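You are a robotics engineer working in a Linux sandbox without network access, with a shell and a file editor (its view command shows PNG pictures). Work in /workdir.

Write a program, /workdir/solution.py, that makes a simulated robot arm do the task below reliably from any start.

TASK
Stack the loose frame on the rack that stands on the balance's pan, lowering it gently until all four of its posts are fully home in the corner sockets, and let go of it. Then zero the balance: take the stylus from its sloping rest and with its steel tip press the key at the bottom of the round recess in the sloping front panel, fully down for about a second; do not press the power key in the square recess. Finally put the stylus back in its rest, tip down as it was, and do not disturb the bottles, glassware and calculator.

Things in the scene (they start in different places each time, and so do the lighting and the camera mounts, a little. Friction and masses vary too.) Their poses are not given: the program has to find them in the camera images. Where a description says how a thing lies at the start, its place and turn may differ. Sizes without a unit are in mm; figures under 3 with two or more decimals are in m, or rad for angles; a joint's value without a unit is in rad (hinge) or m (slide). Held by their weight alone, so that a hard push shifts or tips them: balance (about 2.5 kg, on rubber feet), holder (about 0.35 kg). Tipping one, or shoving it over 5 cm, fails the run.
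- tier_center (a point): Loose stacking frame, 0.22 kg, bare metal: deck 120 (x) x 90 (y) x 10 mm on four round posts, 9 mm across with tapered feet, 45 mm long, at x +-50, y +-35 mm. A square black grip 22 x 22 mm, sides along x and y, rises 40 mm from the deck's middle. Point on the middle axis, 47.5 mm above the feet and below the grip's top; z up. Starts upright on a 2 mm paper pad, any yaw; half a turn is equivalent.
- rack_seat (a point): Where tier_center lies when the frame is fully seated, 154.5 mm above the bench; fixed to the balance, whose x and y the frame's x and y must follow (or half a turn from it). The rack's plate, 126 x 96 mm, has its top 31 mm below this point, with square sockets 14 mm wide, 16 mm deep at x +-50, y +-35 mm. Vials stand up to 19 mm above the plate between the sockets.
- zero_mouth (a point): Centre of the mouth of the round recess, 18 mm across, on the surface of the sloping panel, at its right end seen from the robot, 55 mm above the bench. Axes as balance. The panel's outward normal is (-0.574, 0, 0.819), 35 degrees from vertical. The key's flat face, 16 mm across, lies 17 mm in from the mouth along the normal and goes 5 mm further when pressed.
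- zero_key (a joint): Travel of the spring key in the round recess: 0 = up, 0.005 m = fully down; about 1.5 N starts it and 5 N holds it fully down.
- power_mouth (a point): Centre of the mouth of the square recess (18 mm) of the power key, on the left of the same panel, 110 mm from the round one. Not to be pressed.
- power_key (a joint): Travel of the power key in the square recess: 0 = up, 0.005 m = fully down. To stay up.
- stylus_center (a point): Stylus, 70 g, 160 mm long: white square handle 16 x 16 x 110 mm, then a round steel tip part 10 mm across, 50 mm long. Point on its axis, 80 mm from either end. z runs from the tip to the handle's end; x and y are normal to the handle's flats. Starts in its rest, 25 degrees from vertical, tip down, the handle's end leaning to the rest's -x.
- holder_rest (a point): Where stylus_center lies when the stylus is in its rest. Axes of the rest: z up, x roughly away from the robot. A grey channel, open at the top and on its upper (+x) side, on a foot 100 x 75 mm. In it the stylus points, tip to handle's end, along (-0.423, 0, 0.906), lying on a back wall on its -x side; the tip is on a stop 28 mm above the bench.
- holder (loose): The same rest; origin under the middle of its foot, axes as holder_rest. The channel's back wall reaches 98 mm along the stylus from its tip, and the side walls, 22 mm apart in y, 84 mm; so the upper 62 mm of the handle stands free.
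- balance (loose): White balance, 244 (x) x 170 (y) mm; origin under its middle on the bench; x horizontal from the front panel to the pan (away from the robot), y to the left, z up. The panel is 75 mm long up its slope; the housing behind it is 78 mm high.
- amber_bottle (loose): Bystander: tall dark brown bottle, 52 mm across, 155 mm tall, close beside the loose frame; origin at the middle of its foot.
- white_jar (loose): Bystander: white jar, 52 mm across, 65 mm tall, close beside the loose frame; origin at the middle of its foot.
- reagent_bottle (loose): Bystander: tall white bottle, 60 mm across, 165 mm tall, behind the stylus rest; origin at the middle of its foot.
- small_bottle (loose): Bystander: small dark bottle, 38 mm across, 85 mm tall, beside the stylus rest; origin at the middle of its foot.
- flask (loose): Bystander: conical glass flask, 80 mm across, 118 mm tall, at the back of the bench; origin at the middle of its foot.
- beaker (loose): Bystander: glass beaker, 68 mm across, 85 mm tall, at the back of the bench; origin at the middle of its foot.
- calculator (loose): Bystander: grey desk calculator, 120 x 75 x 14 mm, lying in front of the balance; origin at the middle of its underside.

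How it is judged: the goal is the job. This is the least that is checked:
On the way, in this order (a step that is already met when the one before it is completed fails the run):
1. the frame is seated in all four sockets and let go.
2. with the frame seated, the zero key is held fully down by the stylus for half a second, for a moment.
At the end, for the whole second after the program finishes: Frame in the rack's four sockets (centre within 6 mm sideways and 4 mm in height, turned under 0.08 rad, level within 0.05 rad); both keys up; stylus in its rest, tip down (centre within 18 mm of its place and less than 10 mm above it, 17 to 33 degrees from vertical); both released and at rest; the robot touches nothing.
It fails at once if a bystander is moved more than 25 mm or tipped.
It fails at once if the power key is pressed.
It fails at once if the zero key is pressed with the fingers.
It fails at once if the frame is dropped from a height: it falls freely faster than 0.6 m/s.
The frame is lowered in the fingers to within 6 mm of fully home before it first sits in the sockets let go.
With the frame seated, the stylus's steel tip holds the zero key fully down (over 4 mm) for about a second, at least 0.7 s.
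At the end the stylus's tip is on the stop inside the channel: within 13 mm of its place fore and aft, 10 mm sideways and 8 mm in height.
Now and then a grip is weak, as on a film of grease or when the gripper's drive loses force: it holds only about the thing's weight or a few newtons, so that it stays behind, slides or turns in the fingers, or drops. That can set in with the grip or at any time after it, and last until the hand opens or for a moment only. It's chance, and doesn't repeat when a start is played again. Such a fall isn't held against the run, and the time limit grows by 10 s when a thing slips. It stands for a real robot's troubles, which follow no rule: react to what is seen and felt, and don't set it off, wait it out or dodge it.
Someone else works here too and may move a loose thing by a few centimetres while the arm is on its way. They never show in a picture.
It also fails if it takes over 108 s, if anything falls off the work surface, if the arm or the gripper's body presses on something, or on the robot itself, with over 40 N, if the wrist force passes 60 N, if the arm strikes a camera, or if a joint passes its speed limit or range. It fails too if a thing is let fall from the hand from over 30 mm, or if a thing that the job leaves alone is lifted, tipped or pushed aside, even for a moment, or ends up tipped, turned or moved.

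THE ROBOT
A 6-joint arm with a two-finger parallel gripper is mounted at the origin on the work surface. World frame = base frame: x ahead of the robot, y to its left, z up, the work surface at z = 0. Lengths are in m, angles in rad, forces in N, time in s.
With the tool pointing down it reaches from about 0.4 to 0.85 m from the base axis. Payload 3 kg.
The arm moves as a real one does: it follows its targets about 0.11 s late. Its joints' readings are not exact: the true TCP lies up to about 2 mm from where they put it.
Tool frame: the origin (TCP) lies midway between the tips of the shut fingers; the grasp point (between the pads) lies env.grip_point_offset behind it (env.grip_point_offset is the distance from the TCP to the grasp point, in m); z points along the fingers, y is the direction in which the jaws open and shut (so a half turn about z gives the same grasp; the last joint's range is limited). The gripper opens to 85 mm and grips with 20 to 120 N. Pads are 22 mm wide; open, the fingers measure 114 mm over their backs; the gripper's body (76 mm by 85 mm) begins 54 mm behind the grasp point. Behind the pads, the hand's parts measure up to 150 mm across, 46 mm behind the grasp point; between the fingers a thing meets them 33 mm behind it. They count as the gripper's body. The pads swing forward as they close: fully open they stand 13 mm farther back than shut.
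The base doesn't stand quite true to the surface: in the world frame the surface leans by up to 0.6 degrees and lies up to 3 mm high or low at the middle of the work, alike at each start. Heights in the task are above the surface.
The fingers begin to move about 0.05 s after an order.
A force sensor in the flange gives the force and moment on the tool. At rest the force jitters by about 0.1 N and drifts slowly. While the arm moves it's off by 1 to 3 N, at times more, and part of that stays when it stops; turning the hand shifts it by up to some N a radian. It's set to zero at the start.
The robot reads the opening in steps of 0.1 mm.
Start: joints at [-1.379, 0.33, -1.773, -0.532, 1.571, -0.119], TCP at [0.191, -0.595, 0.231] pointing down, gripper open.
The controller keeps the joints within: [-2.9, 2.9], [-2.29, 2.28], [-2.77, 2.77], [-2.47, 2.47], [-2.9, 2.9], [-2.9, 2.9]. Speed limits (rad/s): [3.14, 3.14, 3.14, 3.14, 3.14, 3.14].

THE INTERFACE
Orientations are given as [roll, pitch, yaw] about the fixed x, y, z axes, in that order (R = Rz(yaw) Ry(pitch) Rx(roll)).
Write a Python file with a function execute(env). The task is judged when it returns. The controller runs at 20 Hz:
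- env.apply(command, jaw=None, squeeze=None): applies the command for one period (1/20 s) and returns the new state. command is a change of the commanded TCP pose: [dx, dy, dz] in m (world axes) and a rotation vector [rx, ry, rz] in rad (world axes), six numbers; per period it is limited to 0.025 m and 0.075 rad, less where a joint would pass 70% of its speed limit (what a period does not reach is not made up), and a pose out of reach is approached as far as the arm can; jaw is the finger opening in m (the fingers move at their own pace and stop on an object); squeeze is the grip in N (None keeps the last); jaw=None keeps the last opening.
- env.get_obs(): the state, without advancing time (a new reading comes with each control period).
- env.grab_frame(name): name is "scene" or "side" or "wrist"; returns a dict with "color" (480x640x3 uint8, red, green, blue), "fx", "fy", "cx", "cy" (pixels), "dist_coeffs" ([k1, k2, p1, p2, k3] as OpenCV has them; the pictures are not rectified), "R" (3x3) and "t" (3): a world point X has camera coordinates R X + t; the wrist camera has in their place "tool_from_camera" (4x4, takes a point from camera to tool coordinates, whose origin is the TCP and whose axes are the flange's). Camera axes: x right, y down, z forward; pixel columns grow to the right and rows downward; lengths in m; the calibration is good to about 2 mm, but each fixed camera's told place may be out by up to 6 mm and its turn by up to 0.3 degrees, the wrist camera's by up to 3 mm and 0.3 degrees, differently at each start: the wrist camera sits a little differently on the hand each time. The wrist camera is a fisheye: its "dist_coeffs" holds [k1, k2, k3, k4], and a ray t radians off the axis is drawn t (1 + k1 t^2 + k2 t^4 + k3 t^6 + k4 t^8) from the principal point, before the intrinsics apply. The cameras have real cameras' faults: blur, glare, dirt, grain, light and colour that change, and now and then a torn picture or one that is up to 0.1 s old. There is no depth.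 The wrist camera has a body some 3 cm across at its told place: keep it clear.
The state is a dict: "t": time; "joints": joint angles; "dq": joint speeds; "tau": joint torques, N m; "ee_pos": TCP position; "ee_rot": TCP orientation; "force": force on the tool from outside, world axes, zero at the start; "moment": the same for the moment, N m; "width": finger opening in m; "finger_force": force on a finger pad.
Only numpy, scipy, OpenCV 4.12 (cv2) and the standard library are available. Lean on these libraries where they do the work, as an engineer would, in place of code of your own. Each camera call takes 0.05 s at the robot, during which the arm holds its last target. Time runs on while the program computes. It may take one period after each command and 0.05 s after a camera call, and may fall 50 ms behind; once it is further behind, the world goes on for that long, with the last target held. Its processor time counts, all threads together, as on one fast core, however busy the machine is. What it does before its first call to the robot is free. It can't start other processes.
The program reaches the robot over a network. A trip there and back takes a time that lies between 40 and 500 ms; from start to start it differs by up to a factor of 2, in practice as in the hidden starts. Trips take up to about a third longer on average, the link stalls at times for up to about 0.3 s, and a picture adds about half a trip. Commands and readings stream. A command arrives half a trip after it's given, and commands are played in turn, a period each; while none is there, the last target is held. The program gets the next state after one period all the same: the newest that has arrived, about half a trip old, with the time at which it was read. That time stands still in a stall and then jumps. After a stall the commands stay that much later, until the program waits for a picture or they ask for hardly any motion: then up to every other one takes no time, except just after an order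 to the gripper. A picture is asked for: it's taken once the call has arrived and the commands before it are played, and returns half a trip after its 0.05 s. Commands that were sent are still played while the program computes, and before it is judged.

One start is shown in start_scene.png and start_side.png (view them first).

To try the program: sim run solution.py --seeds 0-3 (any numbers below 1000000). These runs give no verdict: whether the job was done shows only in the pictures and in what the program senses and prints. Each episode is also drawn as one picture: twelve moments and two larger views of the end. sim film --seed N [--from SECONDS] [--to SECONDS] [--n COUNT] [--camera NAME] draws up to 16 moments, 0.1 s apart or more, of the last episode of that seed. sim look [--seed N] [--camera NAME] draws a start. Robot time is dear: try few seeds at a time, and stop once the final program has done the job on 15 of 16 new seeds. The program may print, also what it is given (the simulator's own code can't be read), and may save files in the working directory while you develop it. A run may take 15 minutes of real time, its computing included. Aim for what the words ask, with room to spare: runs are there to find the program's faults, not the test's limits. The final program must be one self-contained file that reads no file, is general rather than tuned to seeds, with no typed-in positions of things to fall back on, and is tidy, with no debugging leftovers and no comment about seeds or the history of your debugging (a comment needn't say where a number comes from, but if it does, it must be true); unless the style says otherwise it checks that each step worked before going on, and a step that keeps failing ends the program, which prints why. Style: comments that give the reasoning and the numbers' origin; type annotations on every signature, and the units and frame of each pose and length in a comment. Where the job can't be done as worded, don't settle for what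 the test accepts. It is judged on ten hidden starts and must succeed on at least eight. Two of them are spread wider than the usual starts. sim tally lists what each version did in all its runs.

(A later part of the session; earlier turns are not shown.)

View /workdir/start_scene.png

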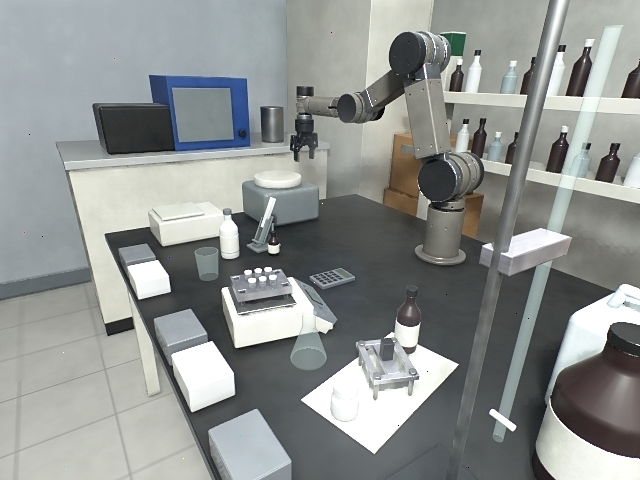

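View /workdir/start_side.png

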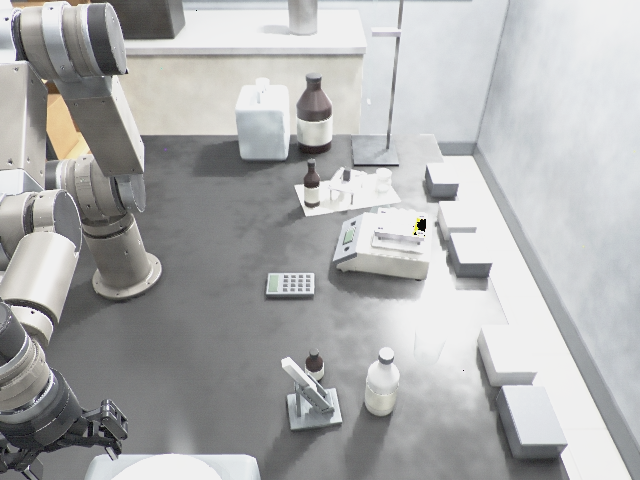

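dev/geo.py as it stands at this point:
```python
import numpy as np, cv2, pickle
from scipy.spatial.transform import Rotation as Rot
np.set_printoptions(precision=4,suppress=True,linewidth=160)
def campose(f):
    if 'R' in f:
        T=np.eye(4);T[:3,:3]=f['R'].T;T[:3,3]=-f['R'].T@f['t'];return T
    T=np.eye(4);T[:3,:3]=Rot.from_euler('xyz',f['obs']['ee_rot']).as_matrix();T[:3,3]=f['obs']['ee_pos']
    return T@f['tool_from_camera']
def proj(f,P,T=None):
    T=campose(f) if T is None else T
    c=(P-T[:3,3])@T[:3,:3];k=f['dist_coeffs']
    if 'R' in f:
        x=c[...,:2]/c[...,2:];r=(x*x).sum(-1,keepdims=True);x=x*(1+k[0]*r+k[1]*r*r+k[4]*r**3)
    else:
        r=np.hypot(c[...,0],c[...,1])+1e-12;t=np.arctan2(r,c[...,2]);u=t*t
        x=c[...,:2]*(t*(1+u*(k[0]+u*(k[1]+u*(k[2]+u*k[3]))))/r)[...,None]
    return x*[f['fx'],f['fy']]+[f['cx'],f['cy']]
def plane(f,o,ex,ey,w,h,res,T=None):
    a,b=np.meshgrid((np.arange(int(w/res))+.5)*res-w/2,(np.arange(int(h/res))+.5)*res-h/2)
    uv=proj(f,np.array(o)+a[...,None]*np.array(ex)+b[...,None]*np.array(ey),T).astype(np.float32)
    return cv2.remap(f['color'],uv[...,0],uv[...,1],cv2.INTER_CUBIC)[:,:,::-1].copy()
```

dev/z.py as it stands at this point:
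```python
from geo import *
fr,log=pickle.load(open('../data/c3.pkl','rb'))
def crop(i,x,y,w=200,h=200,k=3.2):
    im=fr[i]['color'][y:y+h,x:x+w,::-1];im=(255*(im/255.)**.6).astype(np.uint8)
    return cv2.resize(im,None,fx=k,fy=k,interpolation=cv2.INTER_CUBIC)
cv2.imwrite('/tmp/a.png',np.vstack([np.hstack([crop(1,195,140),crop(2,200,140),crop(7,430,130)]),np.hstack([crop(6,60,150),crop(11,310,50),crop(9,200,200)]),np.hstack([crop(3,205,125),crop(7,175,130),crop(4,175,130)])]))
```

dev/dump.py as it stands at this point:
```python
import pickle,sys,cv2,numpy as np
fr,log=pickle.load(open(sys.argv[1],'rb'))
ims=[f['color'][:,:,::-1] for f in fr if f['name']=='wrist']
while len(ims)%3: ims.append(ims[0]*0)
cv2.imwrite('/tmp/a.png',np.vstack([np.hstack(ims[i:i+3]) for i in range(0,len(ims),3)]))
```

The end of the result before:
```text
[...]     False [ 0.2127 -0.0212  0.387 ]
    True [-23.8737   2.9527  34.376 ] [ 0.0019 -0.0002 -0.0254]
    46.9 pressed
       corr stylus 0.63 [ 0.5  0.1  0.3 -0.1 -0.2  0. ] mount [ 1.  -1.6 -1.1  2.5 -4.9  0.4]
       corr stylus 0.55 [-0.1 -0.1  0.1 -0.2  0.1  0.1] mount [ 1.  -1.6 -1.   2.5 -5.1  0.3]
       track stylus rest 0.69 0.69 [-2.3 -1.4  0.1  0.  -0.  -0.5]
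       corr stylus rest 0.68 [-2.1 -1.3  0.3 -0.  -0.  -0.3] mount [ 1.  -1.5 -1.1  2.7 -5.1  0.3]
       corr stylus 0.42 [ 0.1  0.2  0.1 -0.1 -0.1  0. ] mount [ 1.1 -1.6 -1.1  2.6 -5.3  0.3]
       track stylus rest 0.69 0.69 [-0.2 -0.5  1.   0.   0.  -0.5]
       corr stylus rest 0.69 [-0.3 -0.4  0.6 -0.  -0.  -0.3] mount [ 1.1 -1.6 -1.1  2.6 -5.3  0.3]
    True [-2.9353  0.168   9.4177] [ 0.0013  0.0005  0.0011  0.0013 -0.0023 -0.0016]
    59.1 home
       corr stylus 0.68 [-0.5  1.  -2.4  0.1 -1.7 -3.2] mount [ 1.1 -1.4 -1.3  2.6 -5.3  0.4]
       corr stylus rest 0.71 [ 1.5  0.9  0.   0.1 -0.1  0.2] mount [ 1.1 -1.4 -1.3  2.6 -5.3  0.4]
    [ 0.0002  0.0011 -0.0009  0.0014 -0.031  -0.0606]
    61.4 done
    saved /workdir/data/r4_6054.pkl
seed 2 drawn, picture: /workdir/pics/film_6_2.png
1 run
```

```bash
cd /workdir; cat > dev/dump.py <<'E'
import pickle,sys,cv2,numpy as np,glob
fr,log=pickle.load(open(glob.glob(f'/workdir/data/r{sys.argv[1]}_*')[0],'rb'))
idx=[int(a) for a in sys.argv[2:]] or range(len(fr))
ims=[]
for i in idx:
    im=fr[i]['color'][:,:,::-1].copy()
    if len(sys.argv)==2: im=im[40:400,110:490].copy()
    cv2.putText(im,'%d t=%.1f'%(i,fr[i]['obs']['t']),(5,15),0,.5,(0,0,255));ims.append(im)
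n=5 if len(sys.argv)==2 else 3
while len(ims)%n: ims.append(ims[0]*0)
cv2.imwrite('/tmp/a.png',np.vstack([np.hstack(ims[i:i+n]) for i in range(0,len(ims),n)]))
E
cat > dev/lg.py <<'E'
import pickle,sys,numpy as np,glob
np.set_printoptions(precision=2,suppress=True,linewidth=170)
fr,log=pickle.load(open(glob.glob(f'/workdir/data/r{sys.argv[1]}_*')[0],'rb'))
p=log[0]['ee_pos'].copy()
for o in log:
    p+=o['cmd'][:3]
    if float(sys.argv[2])<=o['t']<=float(sys.argv[3]): print('%.2f'%o['t'],o['ee_pos']*1e3,(p-o['ee_pos'])*1e3,o['force'],o['moment'],'%.1f %.1f'%(o['width']*1e3,o['finger_force']))
E
python3 dev/dump.py 4; python3 dev/lg.py 4 22 24;echo; python3 dev/lg.py 4 43.5 47;echo;  python3 dev/lg.py 4 13.3 15.5
```

View /tmp/a.png

```text
22.00 [576.11  -9.25 193.15] [ 0.41  1.03 -2.17] [-3.5   2.82 -1.07] [-0.03 -0.02  0.03] 21.1 59.3
22.05 [576.06  -9.12 192.64] [ 0.46  0.9  -1.66] [-3.63  2.06 -1.86] [-0.07  0.01  0.03] 21.1 59.3
22.10 [576.38  -8.64 192.29] [ 0.14  0.41 -1.31] [-3.43  2.87 -1.13] [-0.03 -0.05  0.03] 21.1 59.3
22.13 [576.49  -8.37 192.05] [ 0.02  0.15 -1.06] [-3.51  2.97 -0.89] [-0.04 -0.04  0.04] 21.1 59.3
22.18 [576.54  -8.16 191.8 ] [-0.02 -0.07 -1.42] [-3.35  3.16 -0.91] [-0.05 -0.04  0.03] 21.1 59.3
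22.26 [576.58  -7.98 191.63] [-0.06 -0.24 -1.84] [-3.69  3.03 -1.19] [-0.04 -0.03  0.03] 21.1 59.3
22.31 [576.59  -7.95 191.61] [-0.07 -0.27 -2.42] [-3.42  3.37 -1.1 ] [-0.05 -0.04  0.02] 21.1 59.3
22.33 [576.6   -7.95 191.61] [-0.08 -0.27 -3.03] [-3.52  3.19 -1.22] [-0.05 -0.03  0.03] 21.1 59.3
22.39 [576.6   -7.95 191.61] [-0.08 -0.27 -3.63] [-3.47  3.21 -1.08] [-0.04 -0.04  0.03] 21.1 59.3
22.46 [576.74  -7.97 191.75] [-0.22 -0.25 -4.37] [-4.15  2.78 -1.01] [-0.04 -0.02  0.02] 21.1 59.3
22.48 [576.84  -7.98 191.74] [-0.32 -0.24 -4.96] [-3.54  2.99 -0.39] [-0.03 -0.07  0.02] 21.1 59.3
22.52 [576.65  -7.96 190.98] [-0.14 -0.26 -4.8 ] [-3.74  2.77 -1.53] [-0.04 -0.03  0.03] 21.1 59.3
22.60 [576.4   -7.92 189.77] [ 0.11 -0.3  -4.19] [-3.87  2.12 -1.85] [-0.03 -0.02  0.01] 21.1 59.3
22.65 [576.42  -7.92 189.19] [ 0.1 -0.3 -4.2] [-3.99  2.66 -1.35] [-0.03 -0.03  0.01] 21.1 59.3
22.69 [576.45  -7.93 188.72] [ 0.07 -0.29 -4.33] [-3.47  2.6  -1.71] [-0.04 -0.04  0.02] 21.1 59.3
22.75 [576.46  -7.93 188.14] [ 0.06 -0.29 -4.35] [-3.75  2.7  -1.09] [-0.04 -0.04  0.03] 21.1 59.3
22.78 [576.47  -7.93 187.83] [ 0.04 -0.29 -4.65] [-4.35  2.74 -0.83] [-0.02 -0.03  0.03] 21.1 59.3
22.85 [576.46  -8.25 187.16] [ 0.06  0.03 -4.58] [-3.77  2.87 -1.53] [-0.04 -0.03  0.03] 21.1 59.3
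22.91 [576.47  -8.28 186.51] [ 0.05  0.06 -4.52] [-3.91  2.8  -1.28] [-0.04 -0.05  0.03] 21.1 59.3
22.94 [576.48  -8.28 186.14] [ 0.03  0.06 -4.75] [-4.07  3.18  1.28] [-0.07 -0.07  0.02] 21.1 59.8
23.01 [576.9   -8.35 185.92] [-0.38  0.13 -5.13] [-5.01  3.2   5.07] [-0.16 -0.07  0.04] 21.1 60.2
23.06 [577.17  -8.39 185.73] [-0.65  0.17 -4.95] [-5.89  2.98  9.18] [-0.16 -0.04  0.03] 21.1 60.8
23.11 [577.47  -8.44 185.58] [-0.95  0.21 -4.79] [-6.54  2.69 12.06] [-0.16 -0.06  0.02] 21.1 61.2
23.15 [577.71  -8.47 185.45] [-1.2   0.25 -4.67] [-6.99  2.9  14.95] [-0.16 -0.05  0.03] 21.1 61.5
23.21 [578.06  -8.52 185.27] [-1.54  0.3  -4.49] [-7.35  3.52 17.96] [-0.17 -0.07  0.02] 21.1 62.0
23.26 [578.36  -8.57 185.13] [-1.84  0.34 -4.34] [-9.03  3.69 21.58] [-0.15  0.11  0.02] 21.1 62.4
23.31 [578.61  -8.6  185.01] [-2.09  0.38 -4.23] [-11.04   4.14  25.55] [-0.06  0.57 -0.02] 21.1 63.0
23.36 [578.73  -8.62 184.96] [-2.22  0.4  -4.18] [-12.28   4.61  27.13] [-0.02  0.86 -0.01] 21.1 63.3
23.39 [578.77  -8.62 184.94] [-2.25  0.4  -4.16] [-12.91   4.57  27.64] [-0.02  0.99 -0.01] 21.1 63.4
23.44 [578.78  -8.61 184.93] [-2.27  0.39 -4.15] [-13.67   4.16  28.3 ] [-0.03  1.07 -0.  ] 21.1 63.5
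23.51 [578.79  -8.61 184.93] [-2.27  0.39 -4.14] [-13.72   4.42  28.2 ] [-0.    1.09 -0.01] 21.1 63.5
23.56 [578.79  -8.61 184.93] [-2.27  0.39 -4.14] [-13.57   3.97  28.24] [-0.01  1.11 -0.02] 21.1 63.5
23.61 [578.79  -8.61 184.93] [-2.27  0.39 -4.14] [-13.6    4.43  28.1 ] [-0.02  1.11 -0.01] 21.1 63.5
23.64 [578.79  -8.61 184.93] [-2.27  0.39 -4.14] [-13.62   4.22  27.97] [-0.02  1.1  -0.01] 21.1 63.5
23.69 [578.79  -8.61 184.93] [-2.27  0.39 -4.15] [-13.88   4.18  28.25] [-0.02  1.11 -0.01] 21.1 63.5
23.74 [578.79  -8.61 184.93] [-2.27  0.39 -4.14] [-13.75   4.48  28.34] [-0.03  1.11 -0.01] 21.1 63.5
23.79 [577.91  -8.48 183.46] [-1.39  0.26 -2.67] [-3.96  3.09  0.73] [-0.02 -0.01  0.02] 27.0 0.0
23.84 [577.34  -8.39 182.41] [-0.82  0.17 -1.62] [-3.83  2.61  0.3 ] [-0.03  0.02  0.02] 34.5 0.1
23.90 [577.21  -8.38 182.09] [-0.69  0.15 -1.3 ] [-4.09  2.95  0.63] [-0.03  0.02  0.02] 43.2 0.2
23.93 [577.2   -8.38 182.04] [-0.68  0.15 -1.25] [-4.03  2.85  0.33] [-0.02  0.03  0.03] 48.2 0.2

43.50 [382.11 -37.81 133.27] [ 1.66  0.76 -3.3 ] [ 0.05  2.41 -0.58] [-0.05 -0.15 -0.  ] 15.3 58.8
43.56 [382.61 -37.95 132.57] [ 1.16  0.9  -2.6 ] [-0.16  2.39 -0.73] [-0.05 -0.14 -0.  ] 15.3 58.8
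43.60 [382.92 -38.05 132.02] [ 0.85  0.99 -2.05] [-0.02  2.5  -0.8 ] [-0.05 -0.15 -0.01] 15.3 58.8
43.65 [383.28 -38.15 131.4 ] [ 0.49  1.1  -1.43] [-0.18  2.58 -1.5 ] [-0.04 -0.15 -0.01] 15.3 58.8
43.71 [383.55 -38.23 130.9 ] [ 0.22  1.18 -0.93] [-0.17  2.52 -0.73] [-0.06 -0.14 -0.01] 15.3 58.8
43.75 [383.64 -38.25 130.71] [ 0.28  1.17 -0.95] [-0.07  1.58 -0.62] [-0.13 -0.15  0.02] 15.3 58.8
43.79 [383.71 -38.01 130.62] [ 0.35  0.91 -1.06] [ 0.35  2.23 -0.6 ] [-0.05 -0.16 -0.01] 15.3 58.8
43.80 [383.71 -37.97 130.61] [ 0.49  0.84 -1.25] [ 0.14  2.69 -0.91] [-0.05 -0.14 -0.02] 15.3 58.8
43.80 [383.71 -37.97 130.61] [ 0.63  0.81 -1.46] [ 0.14  2.69 -0.91] [-0.05 -0.14 -0.02] 15.3 58.8
43.80 [383.71 -37.97 130.61] [ 0.77  0.79 -1.66] [ 0.14  2.69 -0.91] [-0.05 -0.14 -0.02] 15.3 58.8
44.01 [383.85 -37.36 130.61] [ 0.78  0.15 -1.86] [-0.03  1.95 -1.31] [-0.04 -0.14 -0.  ] 15.3 58.8
44.06 [383.97 -37.33 130.68] [ 0.81  0.1  -2.14] [-0.13  2.38 -0.94] [-0.04 -0.14 -0.  ] 15.3 58.8
44.10 [384.04 -37.31 130.69] [ 0.88  0.05 -2.35] [ 0.6   2.28 -0.58] [-0.04 -0.18 -0.01] 15.3 58.8
44.15 [383.97 -37.26 130.42] [ 1.08 -0.02 -2.28] [-0.35  2.1  -1.11] [-0.05 -0.14 -0.01] 15.3 58.8
44.21 [384.02 -37.25 130.16] [ 1.19 -0.06 -2.23] [-0.03  1.91 -1.51] [-0.05 -0.15 -0.  ] 15.3 58.8
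44.24 [384.08 -37.25 130.02] [ 1.27 -0.08 -2.29] [-0.06  2.51 -1.19] [-0.05 -0.15 -0.01] 15.3 58.8
44.29 [384.18 -37.26 129.81] [ 1.3  -0.1  -2.28] [ 0.23  2.   -1.44] [-0.04 -0.15 -0.01] 15.3 58.8
44.33 [384.26 -37.27 129.67] [ 1.37 -0.11 -2.34] [-0.09  2.56 -1.32] [-0.05 -0.15 -0.01] 15.3 58.8
44.37 [384.35 -37.29 129.49] [ 1.42 -0.12 -2.37] [ 0.    2.49 -1.28] [-0.05 -0.14 -0.01] 15.3 58.8
44.45 [384.55 -37.32 129.13] [ 1.37 -0.11 -2.21] [-0.56  2.32 -1.  ] [-0.05 -0.15 -0.01] 15.3 58.8
44.50 [384.66 -37.34 128.91] [ 1.39 -0.12 -2.2 ] [-0.2   2.21 -0.97] [-0.05 -0.16 -0.01] 15.3 58.8
44.54 [384.76 -37.36 128.73] [ 1.44 -0.13 -2.22] [-0.38  1.95 -1.24] [-0.04 -0.15 -0.01] 15.3 58.8
44.61 [384.92 -37.39 128.44] [ 1.43 -0.13 -2.13] [-0.11  1.92 -1.03] [-0.04 -0.15 -0.02] 15.3 58.8
44.66 [385.03 -37.41 128.21] [ 1.46 -0.13 -2.11] [-0.34  2.86 -1.12] [-0.06 -0.16 -0.01] 15.3 58.8
44.71 [385.14 -37.43 127.99] [ 1.49 -0.14 -2.09] [-0.2   2.51 -0.93] [-0.05 -0.15 -0.02] 15.3 58.8
44.76 [385.26 -37.45 127.77] [ 1.52 -0.15 -2.07] [ 0.02  2.5  -0.77] [-0.06 -0.15 -0.01] 15.3 58.8
44.79 [385.33 -37.46 127.62] [ 1.58 -0.16 -2.12] [ 0.02  2.78 -0.84] [-0.06 -0.15 -0.01] 15.3 58.8
44.84 [385.8  -37.58 127.67] [ 1.26 -0.06 -2.38] [-0.3   2.36 -1.22] [-0.05 -0.15 -0.01] 15.3 58.8
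44.91 [386.26 -37.7  127.61] [ 0.94  0.03 -2.52] [-0.51  2.09 -1.03] [-0.06 -0.15 -0.01] 15.3 58.8
44.96 [386.36 -37.71 127.38] [ 0.98  0.02 -2.5 ] [-0.51  2.35 -1.14] [-0.05 -0.15 -0.02] 15.3 58.8
44.99 [386.43 -37.72 127.22] [ 1.06  0.   -2.54] [-0.42  2.08 -1.12] [-0.05 -0.15 -0.02] 15.3 58.8
45.05 [386.56 -37.75 126.95] [ 1.07 -0.   -2.48] [-0.42  2.53 -0.75] [-0.06 -0.16 -0.01] 15.3 58.8
45.11 [386.7  -37.77 126.7 ] [ 1.07 -0.   -2.43] [-0.94  2.68  0.01] [-0.04  0.02 -0.01] 15.3 58.8
45.16 [386.82 -37.79 126.48] [ 1.1  -0.01 -2.42] [-0.91  2.88  0.22] [-0.03  0.02  0.  ] 15.3 58.8
45.21 [386.93 -37.81 126.26] [ 1.13 -0.02 -2.4 ] [-1.25  2.69  0.62] [-0.05  0.02  0.  ] 15.3 58.8
45.26 [387.04 -37.83 126.04] [ 1.16 -0.02 -2.38] [-1.55  2.27  1.01] [-0.03  0.01 -0.01] 15.3 58.8
45.30 [387.14 -37.84 125.85] [ 1.21 -0.03 -2.39] [-1.18  2.61  1.14] [-0.05  0.01 -0.02] 15.3 58.8
45.35 [387.25 -37.86 125.62] [ 1.24 -0.04 -2.37] [-1.33  2.64  1.13] [-0.03  0.02 -0.01] 15.3 58.8
45.41 [387.38 -37.88 125.35] [ 1.25 -0.04 -2.3 ] [-1.4   3.02  1.23] [-0.03  0.01 -0.01] 15.3 58.9
45.46 [387.48 -37.9  125.12] [ 1.29 -0.05 -2.27] [-1.05  2.99  1.63] [-0.04  0.04 -0.02] 15.3 58.9
45.49 [387.55 -37.91 124.97] [ 1.36 -0.07 -2.32] [-1.16  2.61  1.33] [-0.03  0.02 -0.01] 15.3 58.9
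45.49 [387.55 -37.91 124.97] [ 1.51 -0.09 -2.53] [-1.16  2.61  1.33] [-0.03  0.02 -0.01] 15.3 58.9
45.61 [387.79 -37.95 124.42] [ 1.41 -0.08 -2.18] [-1.2   2.24  2.01] [-0.04  0.06 -0.  ] 15.3 58.9
45.65 [387.88 -37.96 124.22] [ 1.47 -0.09 -2.19] [-1.33  2.19  2.32] [-0.03  0.06 -0.01] 15.3 59.0
45.70 [388.01 -37.98 124.01] [ 1.48 -0.1  -2.18] [-2.12  2.69  1.23] [-0.01  0.16 -0.01] 15.3 59.0
45.76 [388.5  -38.11 124.02] [ 1.13  0.   -2.39] [-2.13  2.89  1.85] [0.05 0.39 0.01] 15.3 59.1
45.77 [388.57 -38.12 123.96] [ 1.21 -0.01 -2.54] [-2.45  2.47  1.99] [0.07 0.4  0.  ] 15.3 59.1
45.86 [388.77 -38.16 123.59] [ 1.15 -0.   -2.37] [-2.52  3.06  1.97] [ 0.06  0.41 -0.01] 15.3 59.1
45.89 [388.86 -38.17 123.45] [ 1.2  -0.01 -2.44] [-2.65  2.66  1.78] [ 0.07  0.43 -0.01] 15.3 59.1
45.96 [389.04 -38.21 123.17] [ 1.16 -0.01 -2.36] [-2.69  3.08  2.34] [ 0.07  0.45 -0.  ] 15.3 59.1
46.01 [389.17 -38.23 122.96] [ 1.17 -0.   -2.36] [-2.47  2.7   2.36] [ 0.07  0.46 -0.  ] 15.3 59.1
46.05 [389.29 -38.25 122.79] [ 1.2  -0.01 -2.39] [-2.8   2.48  2.36] [0.07 0.48 0.  ] 15.3 59.1
46.09 [389.4  -38.28 122.62] [ 1.24 -0.01 -2.41] [-3.03  2.64  2.98] [0.09 0.54 0.01] 15.3 59.1
46.16 [389.63 -38.33 122.42] [ 1.15  0.01 -2.42] [-8.54  3.08 11.08] [0.28 1.75 0.02] 15.3 59.8
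46.21 [389.83 -38.37 122.32] [ 0.95  0.06 -2.32] [-12.04   4.39  16.23] [0.44 2.65 0.03] 15.3 60.4
46.24 [389.95 -38.4  122.24] [ 0.82  0.08 -2.25] [-14.9    4.38  19.49] [0.54 3.23 0.03] 15.3 60.7
46.28 [390.11 -38.43 122.16] [ 0.66  0.12 -2.16] [-18.19   4.94  23.74] [0.66 3.97 0.04] 15.3 61.2
46.36 [390.4  -38.49 122.01] [ 0.37  0.17 -2.01] [-23.76   6.02  31.92] [0.88 5.29 0.05] 15.3 62.0
46.41 [390.59 -38.52 121.9 ] [ 0.19  0.21 -1.91] [-27.89   7.14  37.83] [1.03 6.16 0.05] 15.3 62.5
46.46 [390.78 -38.56 121.8 ] [-0.    0.25 -1.8 ] [-31.57   6.94  42.99] [1.16 7.05 0.07] 15.3 63.0
46.51 [390.98 -38.6  121.7 ] [-0.2   0.28 -1.7 ] [-29.87   6.65  40.18] [0.9  6.55 0.04] 15.3 62.8
46.55 [391.16 -38.66 121.57] [-0.38  0.34 -1.57] [-21.85   4.4   30.71] [ 0.38  4.71 -0.01] 15.3 61.6
46.61 [391.34 -38.71 121.51] [-0.57  0.4  -1.52] [-25.37   5.02  34.99] [0.55 5.45 0.  ] 15.3 62.0
46.65 [391.38 -38.72 121.49] [-0.6   0.4  -1.49] [-25.74   5.4   35.9 ] [ 0.58  5.58 -0.  ] 15.3 62.0
46.68 [391.39 -38.72 121.49] [-0.61  0.41 -1.49] [-26.04   5.53  36.37] [ 0.6   5.62 -0.  ] 15.3 62.1
46.73 [391.4  -38.73 121.48] [-0.63  0.41 -1.49] [-26.03   5.63  36.34] [0.6  5.64 0.  ] 15.3 62.1
46.78 [391.4  -38.73 121.48] [-0.63  0.41 -1.48] [-26.33   5.5   36.29] [0.6  5.66 0.01] 15.3 62.1
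46.86 [391.41 -38.73 121.48] [-0.63  0.41 -1.48] [-26.05   5.31  36.42] [ 0.6   5.67 -0.  ] 15.3 62.1
46.91 [391.41 -38.73 121.48] [-0.63  0.41 -1.48] [-26.33   5.27  36.4 ] [0.6  5.68 0.01] 15.3 62.1
46.94 [391.41 -38.73 121.48] [-0.63  0.41 -1.49] [-26.06   5.38  36.36] [0.6  5.68 0.  ] 15.3 62.1
47.00 [391.41 -38.73 121.48] [-0.67  0.42 -1.43] [-26.26   5.08  36.46] [0.6  5.67 0.  ] 15.3 62.1

13.32 [ 584.53 -295.82   72.1 ] [ -0.24  -0.01 -10.39] [-0.19  3.   -0.3 ] [-0.03  0.   -0.01] 50.0 0.0
13.36 [ 584.47 -295.78   69.76] [-0.18 -0.05 -8.06] [-0.38  2.8  -0.35] [-0.02  0.   -0.01] 50.0 0.0
13.41 [ 584.41 -295.74   66.88] [-0.12 -0.09 -5.17] [-0.64  2.47 -0.56] [-0.02 -0.01 -0.02] 50.0 0.0
13.47 [ 584.37 -295.71   64.51] [-0.08 -0.11 -2.81] [-0.75  2.86 -0.04] [-0.02 -0.01 -0.02] 50.0 0.0
13.53 [ 584.38 -295.72   63.16] [-0.09 -0.11 -1.45] [-0.47  2.93  0.11] [-0.04 -0.01 -0.02] 50.0 0.0
13.58 [ 584.41 -295.74   62.56] [-0.12 -0.09 -0.86] [-0.77  2.48 -0.13] [-0.02 -0.01 -0.  ] 50.0 0.0
13.61 [ 584.43 -295.75   62.45] [-0.14 -0.08 -0.74] [-0.6   2.7  -0.19] [-0.02 -0.   -0.01] 50.0 0.0
13.68 [ 584.46 -295.77   62.34] [-0.17 -0.05 -0.64] [-0.2   2.91  0.25] [-0.03  0.   -0.  ] 50.0 0.0
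13.73 [ 584.48 -295.78   62.34] [-0.19 -0.04 -0.63] [-0.15  3.19  0.31] [-0.02 -0.   -0.01] 50.0 0.0
13.78 [ 584.48 -295.78   62.34] [-0.19 -0.04 -0.63] [0.06 3.26 0.21] [-0.03  0.   -0.01] 50.0 0.0
13.83 [ 584.49 -295.79   62.35] [-0.2  -0.04 -0.64] [-0.29  3.07  0.37] [-0.03  0.   -0.  ] 50.0 0.0
13.88 [ 584.48 -295.79   62.34] [-0.19 -0.04 -0.64] [-0.34  3.01 -0.01] [-0.02 -0.   -0.02] 50.0 0.0
13.92 [ 584.48 -295.79   62.34] [-0.19 -0.04 -0.64] [-0.05  3.12 -0.04] [-0.02 -0.01 -0.  ] 50.0 0.0
13.97 [ 584.48 -295.79   62.34] [-0.19 -0.04 -0.64] [-0.13  2.82 -0.25] [-0.03 -0.01 -0.01] 50.0 0.0
14.02 [ 584.49 -295.79   62.34] [-0.2  -0.04 -0.64] [-0.27  2.68  0.05] [-0.01  0.   -0.  ] 50.0 0.0
14.07 [ 584.48 -295.79   62.34] [-0.19 -0.04 -0.64] [-0.15  2.85  0.17] [-0.02  0.01 -0.01] 50.0 0.0
14.12 [ 584.48 -295.78   62.34] [-0.19 -0.04 -0.64] [-0.28  2.62 -0.41] [-0.02 -0.01 -0.01] 50.0 0.0
14.16 [ 584.48 -295.79   62.34] [-0.19 -0.04 -0.64] [-0.12  2.96  0.02] [-0.02  0.01 -0.01] 50.0 0.0
14.21 [ 584.48 -295.79   62.34] [-0.19 -0.04 -0.64] [-0.29  2.8  -0.29] [-0.02 -0.   -0.01] 45.3 0.0
14.28 [ 584.49 -295.79   62.35] [-0.2  -0.04 -0.64] [-0.21  2.84 -0.27] [-0.02  0.   -0.  ] 35.5 0.0
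14.32 [ 584.48 -295.79   62.34] [-0.19 -0.04 -0.64] [-0.14  3.25  0.16] [-0.04 -0.   -0.  ] 29.3 0.0
14.38 [ 584.56 -295.76   62.41] [-0.27 -0.07 -0.71] [-1.53  5.25  8.66] [0.91 0.3  0.04] 21.1 61.3
14.43 [ 584.6  -295.68   62.41] [-0.31 -0.15 -0.71] [-0.98  1.94  7.37] [ 0.02  0.14 -0.01] 21.1 60.6
14.46 [ 584.6  -295.68   62.42] [-0.31 -0.14 -0.71] [-0.83  2.37  7.84] [ 0.06  0.14 -0.01] 21.1 60.6
14.52 [ 584.6  -295.68   62.42] [-0.31 -0.15 -0.71] [-0.85  2.05  7.45] [ 0.04  0.14 -0.01] 21.1 60.5
14.57 [ 584.6  -295.68   62.42] [-0.31 -0.14 -0.71] [-0.56  2.02  7.51] [0.05 0.14 0.01] 21.1 60.6
14.61 [ 584.6  -295.68   62.42] [-0.31 -0.14 -0.71] [-0.69  2.04  7.8 ] [ 0.05  0.15 -0.01] 21.1 60.6
14.68 [ 584.6  -295.68   62.41] [-0.31 -0.15 -0.71] [-0.88  2.21  7.26] [ 0.05  0.14 -0.01] 21.1 60.6
14.72 [ 584.6  -295.68   62.42] [-0.31 -0.15 -0.71] [-0.5   2.08  7.51] [ 0.04  0.14 -0.01] 21.1 60.6
14.78 [ 584.6  -295.68   62.42] [-0.31 -0.15 -0.71] [-0.92  1.9   7.9 ] [0.04 0.15 0.  ] 21.1 60.6
14.83 [ 584.6  -295.68   62.42] [-0.31 -0.15 -0.29] [-0.87  2.05  7.6 ] [ 0.05  0.15 -0.  ] 21.1 60.6
14.88 [ 584.6  -295.68   62.42] [-0.31 -0.15  1.37] [-0.85  2.15  7.48] [ 0.03  0.15 -0.01] 21.1 60.6
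14.93 [ 584.6  -295.68   62.42] [-0.31 -0.15  4.7 ] [-0.93  2.05  7.39] [ 0.04  0.13 -0.  ] 21.1 60.6
14.98 [ 584.6  -295.68   62.41] [-0.31 -0.15  8.88] [-0.96  2.01  7.77] [ 0.04  0.15 -0.01] 21.1 60.6
15.03 [ 584.6  -295.68   62.42] [-0.31 -0.15 12.2 ] [-0.97  2.21  7.41] [ 0.03  0.14 -0.  ] 21.1 60.6
15.07 [ 584.6  -295.68   62.42] [-0.31 -0.15 13.87] [-0.92  2.13  7.59] [ 0.05  0.14 -0.01] 21.1 60.6
15.11 [ 584.6  -295.68   62.42] [-0.31 -0.15 14.29] [-0.93  2.25  7.41] [ 0.04  0.15 -0.01] 21.1 60.6
15.18 [ 584.6  -295.68   62.42] [-0.31 -0.15 14.29] [-0.93  2.37  7.29] [ 0.04  0.13 -0.02] 21.1 60.6
15.23 [ 584.6  -295.66   63.09] [-0.31 -0.16 13.62] [ 0.48  2.72 -1.66] [-0.04 -0.05  0.01] 21.1 59.4
15.26 [ 584.39 -295.52   63.97] [-0.1  -0.3  12.74] [-0.73  3.04 -2.36] [-0.04 -0.02 -0.01] 21.1 59.4
15.33 [ 583.62 -295.02   68.11] [ 0.67 -0.8   8.6 ] [-1.01  3.39 -1.2 ] [-0.02  0.01 -0.01] 21.1 59.4
15.38 [ 583.5  -294.94   70.55] [ 0.79 -0.89  6.15] [-0.77  3.49 -0.87] [-0.03 -0.01 -0.01] 21.1 59.4
15.43 [ 583.46 -294.91   72.69] [ 0.83 -0.92  4.02] [-0.11  2.93 -1.01] [-0.03 -0.01 -0.01] 21.1 59.4
15.47 [ 583.44 -294.9    73.77] [ 0.85 -0.93  2.94] [-0.7   2.7  -0.63] [-0.04 -0.01  0.  ] 21.1 59.4
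15.50 [ 583.43 -294.89   74.32] [ 0.86 -0.94  2.38] [-0.89  3.36 -0.98] [-0.03 -0.   -0.02] 21.1 59.4
```

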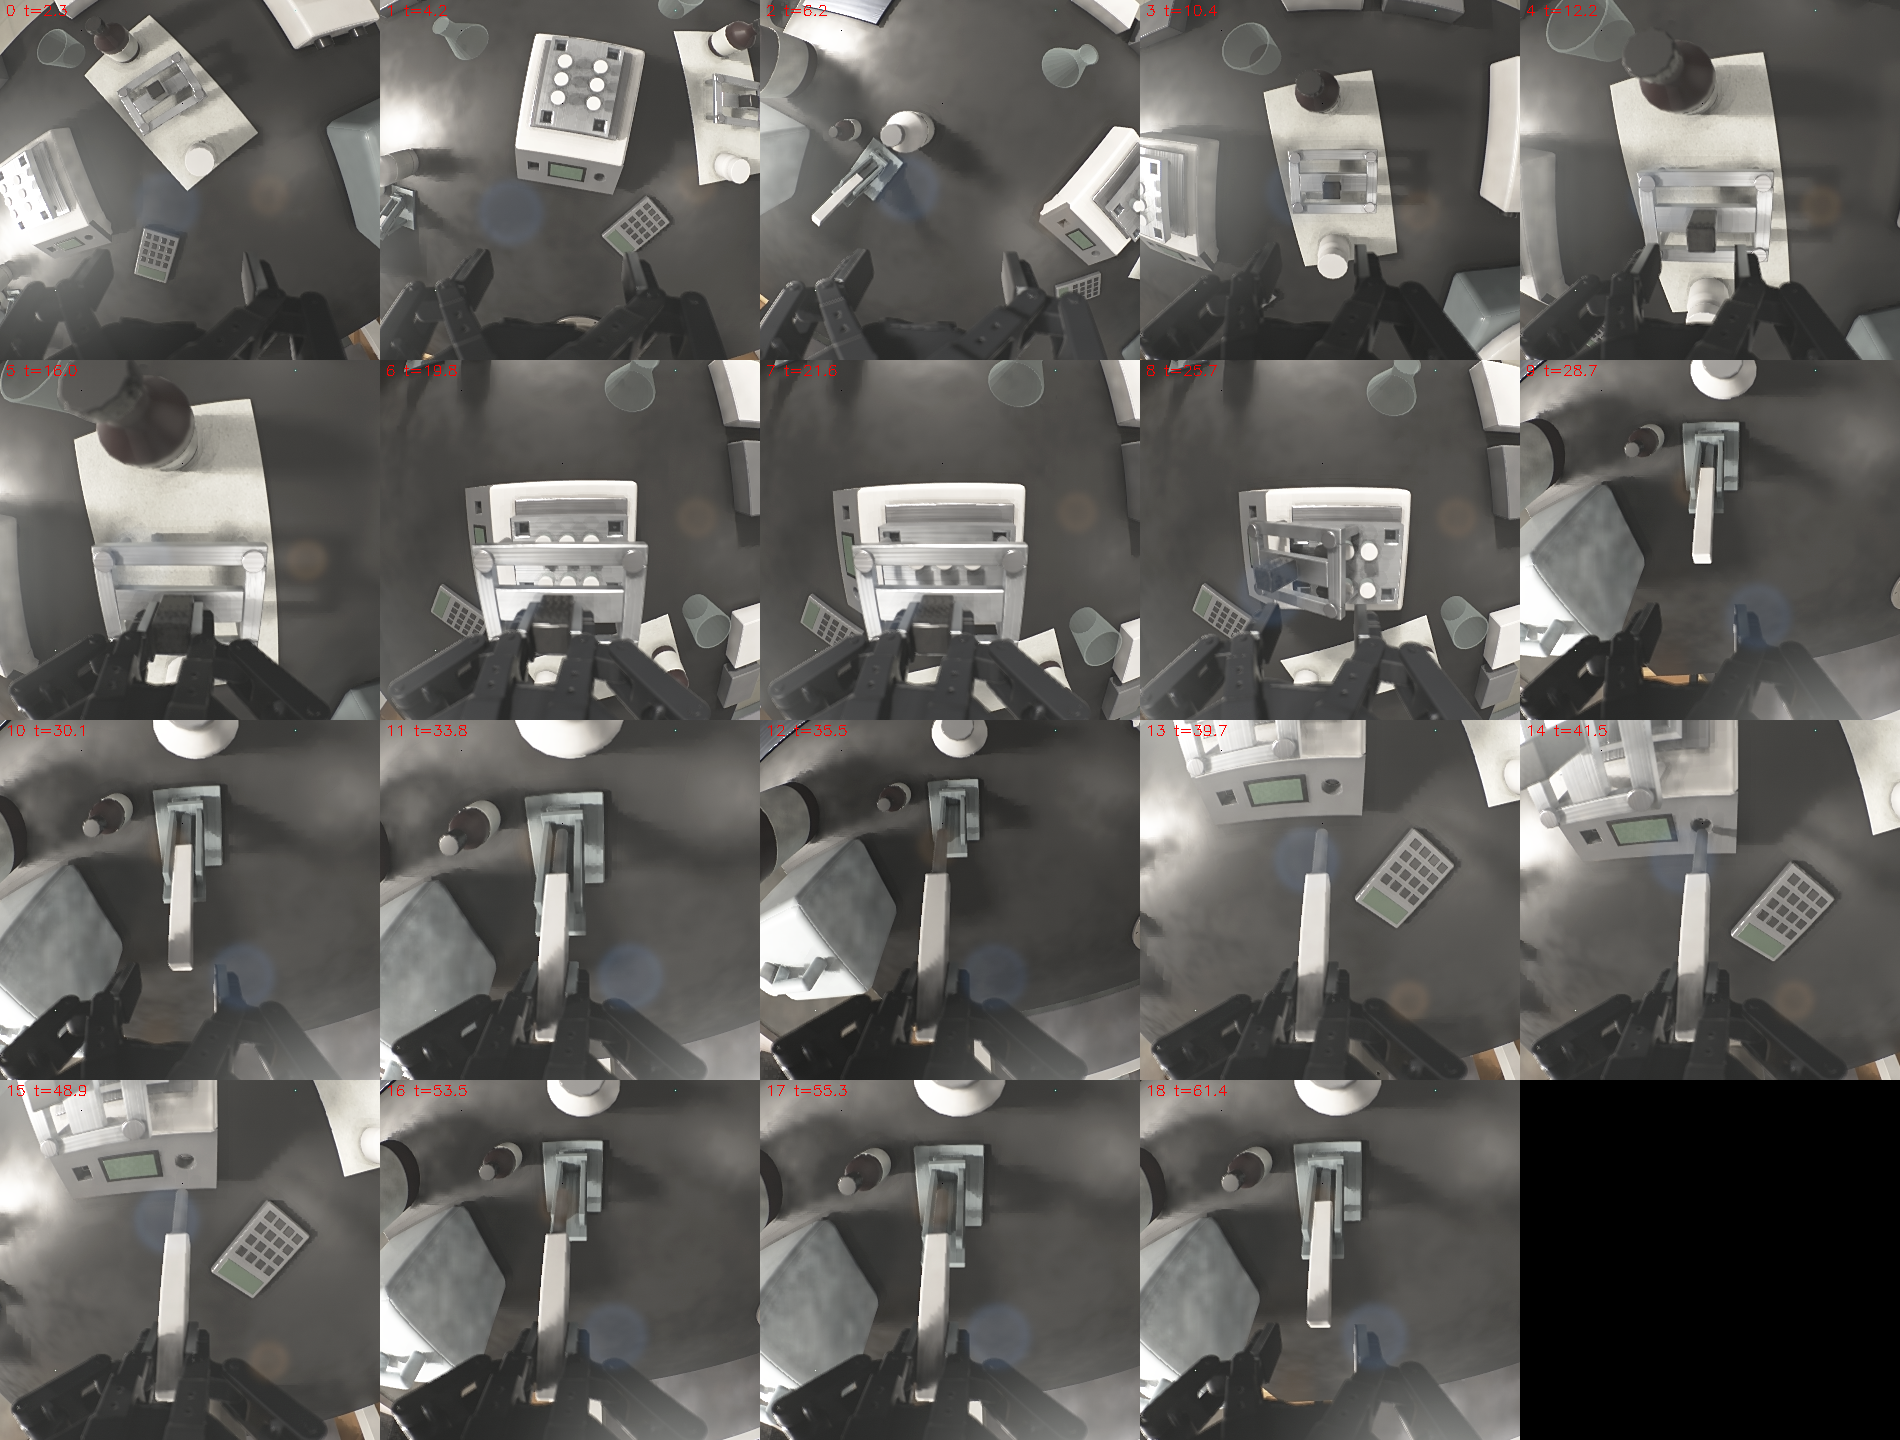

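```bash
cd /workdir; sim film --seed 2 --from 22.3 --to 24.5 --n 12 --camera wrist
```

```text
picture: /workdir/pics/part_0_2.png
```

View /workdir/pics/part_0_2.png

View /workdir/pics/film_6_2.png

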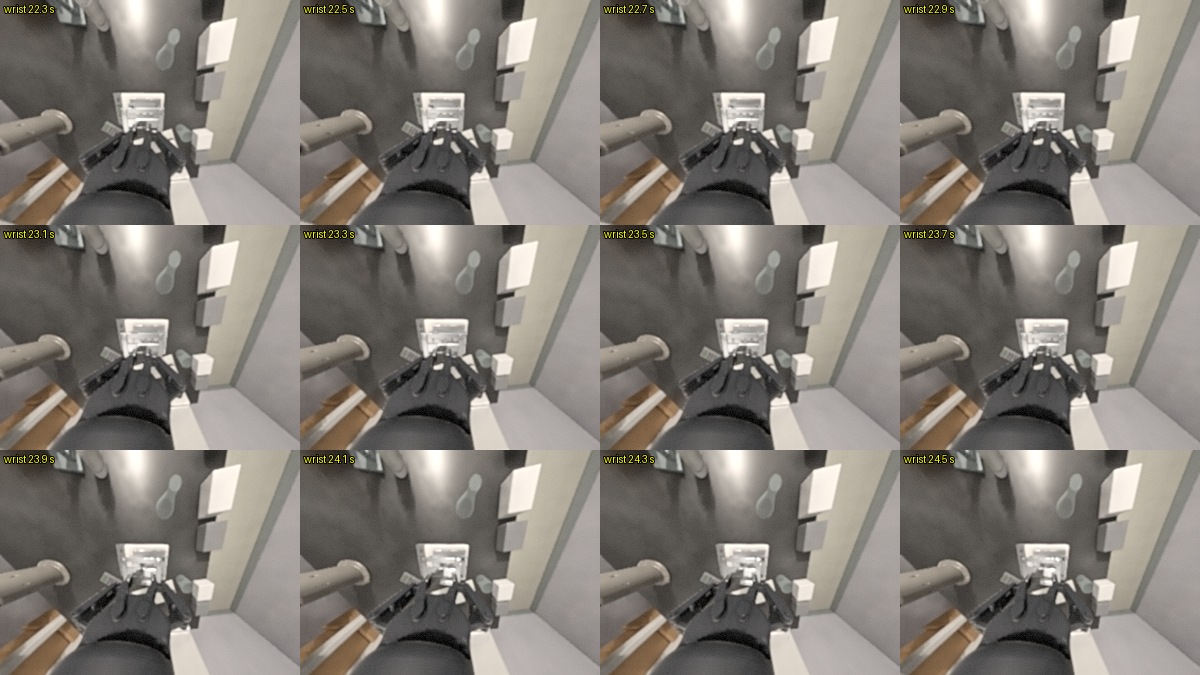

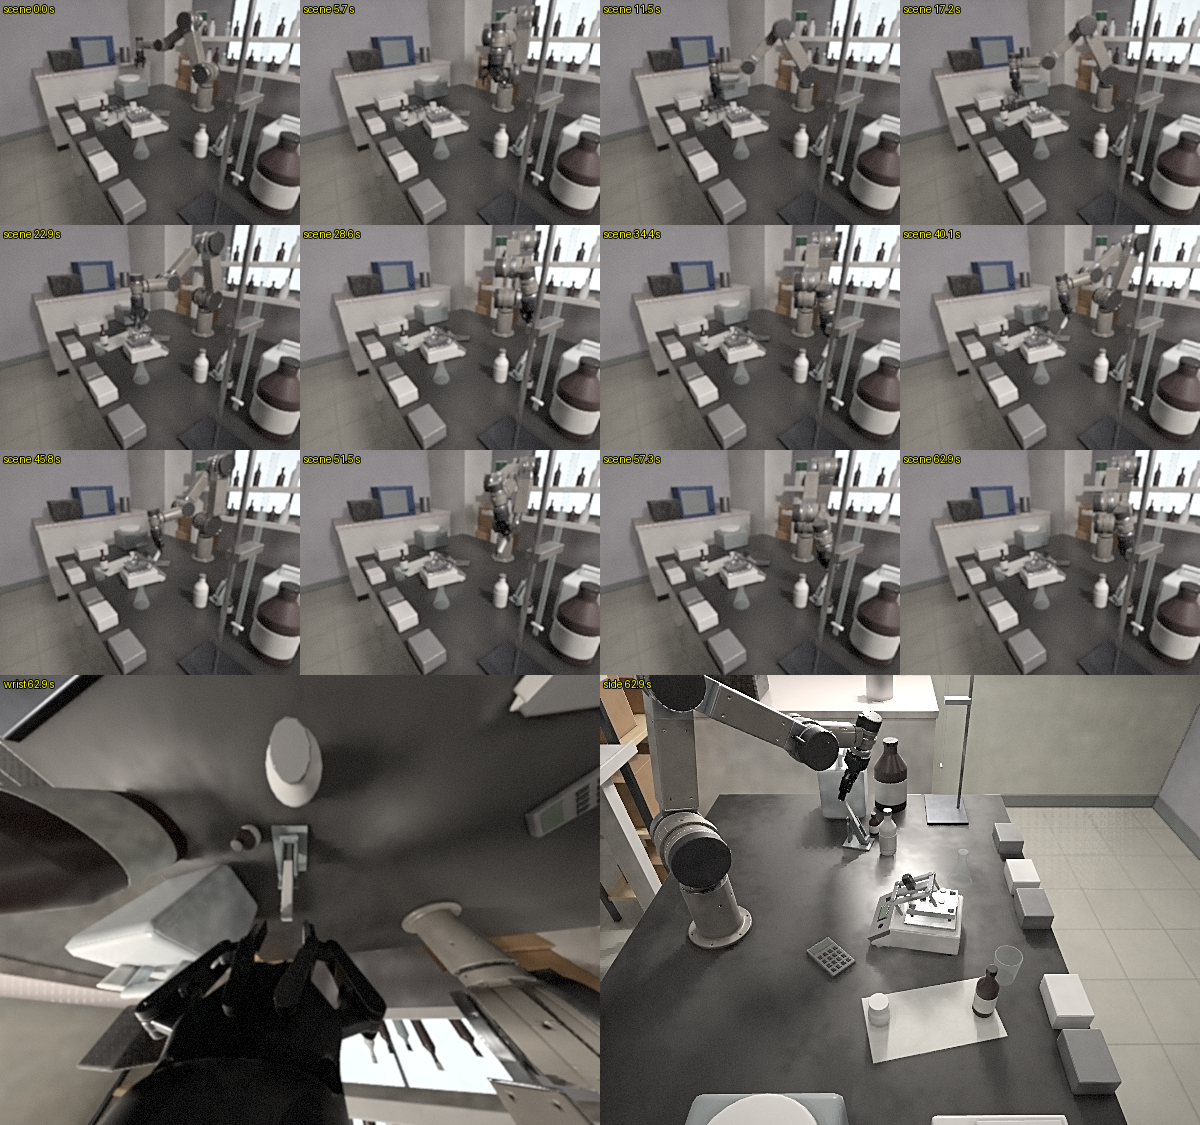

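```bash
cd /workdir/dev; cat > z.py <<'E'
from geo import *
import glob
fr,log=pickle.load(open(glob.glob('../data/r4_*')[0],'rb'))
def crop(i,x,y,w=100,h=260,k=4):
    im=fr[i]['color'][y:y+h,x:x+w,::-1]
    return cv2.resize(im,None,fx=k,fy=k,interpolation=cv2.INTER_CUBIC)
cv2.imwrite('/tmp/a.png',np.hstack([crop(i,240,120) for i in (11,12,13,14)]))
E
python3 z.py
```

View /tmp/a.png

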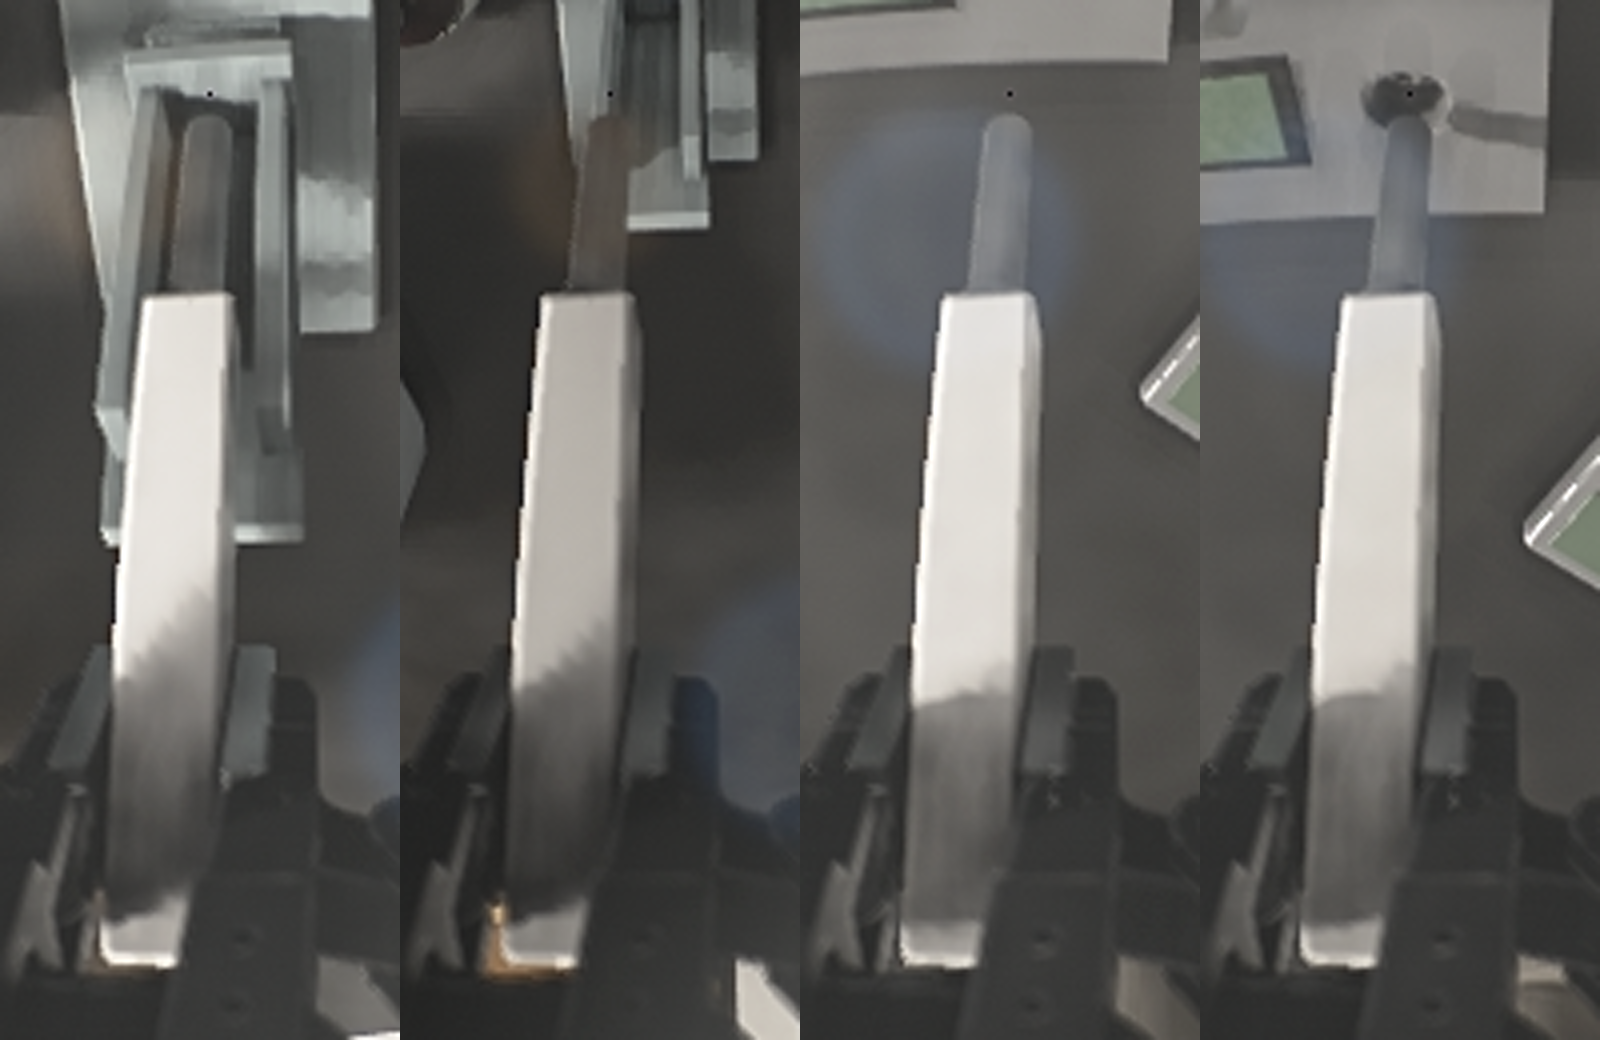

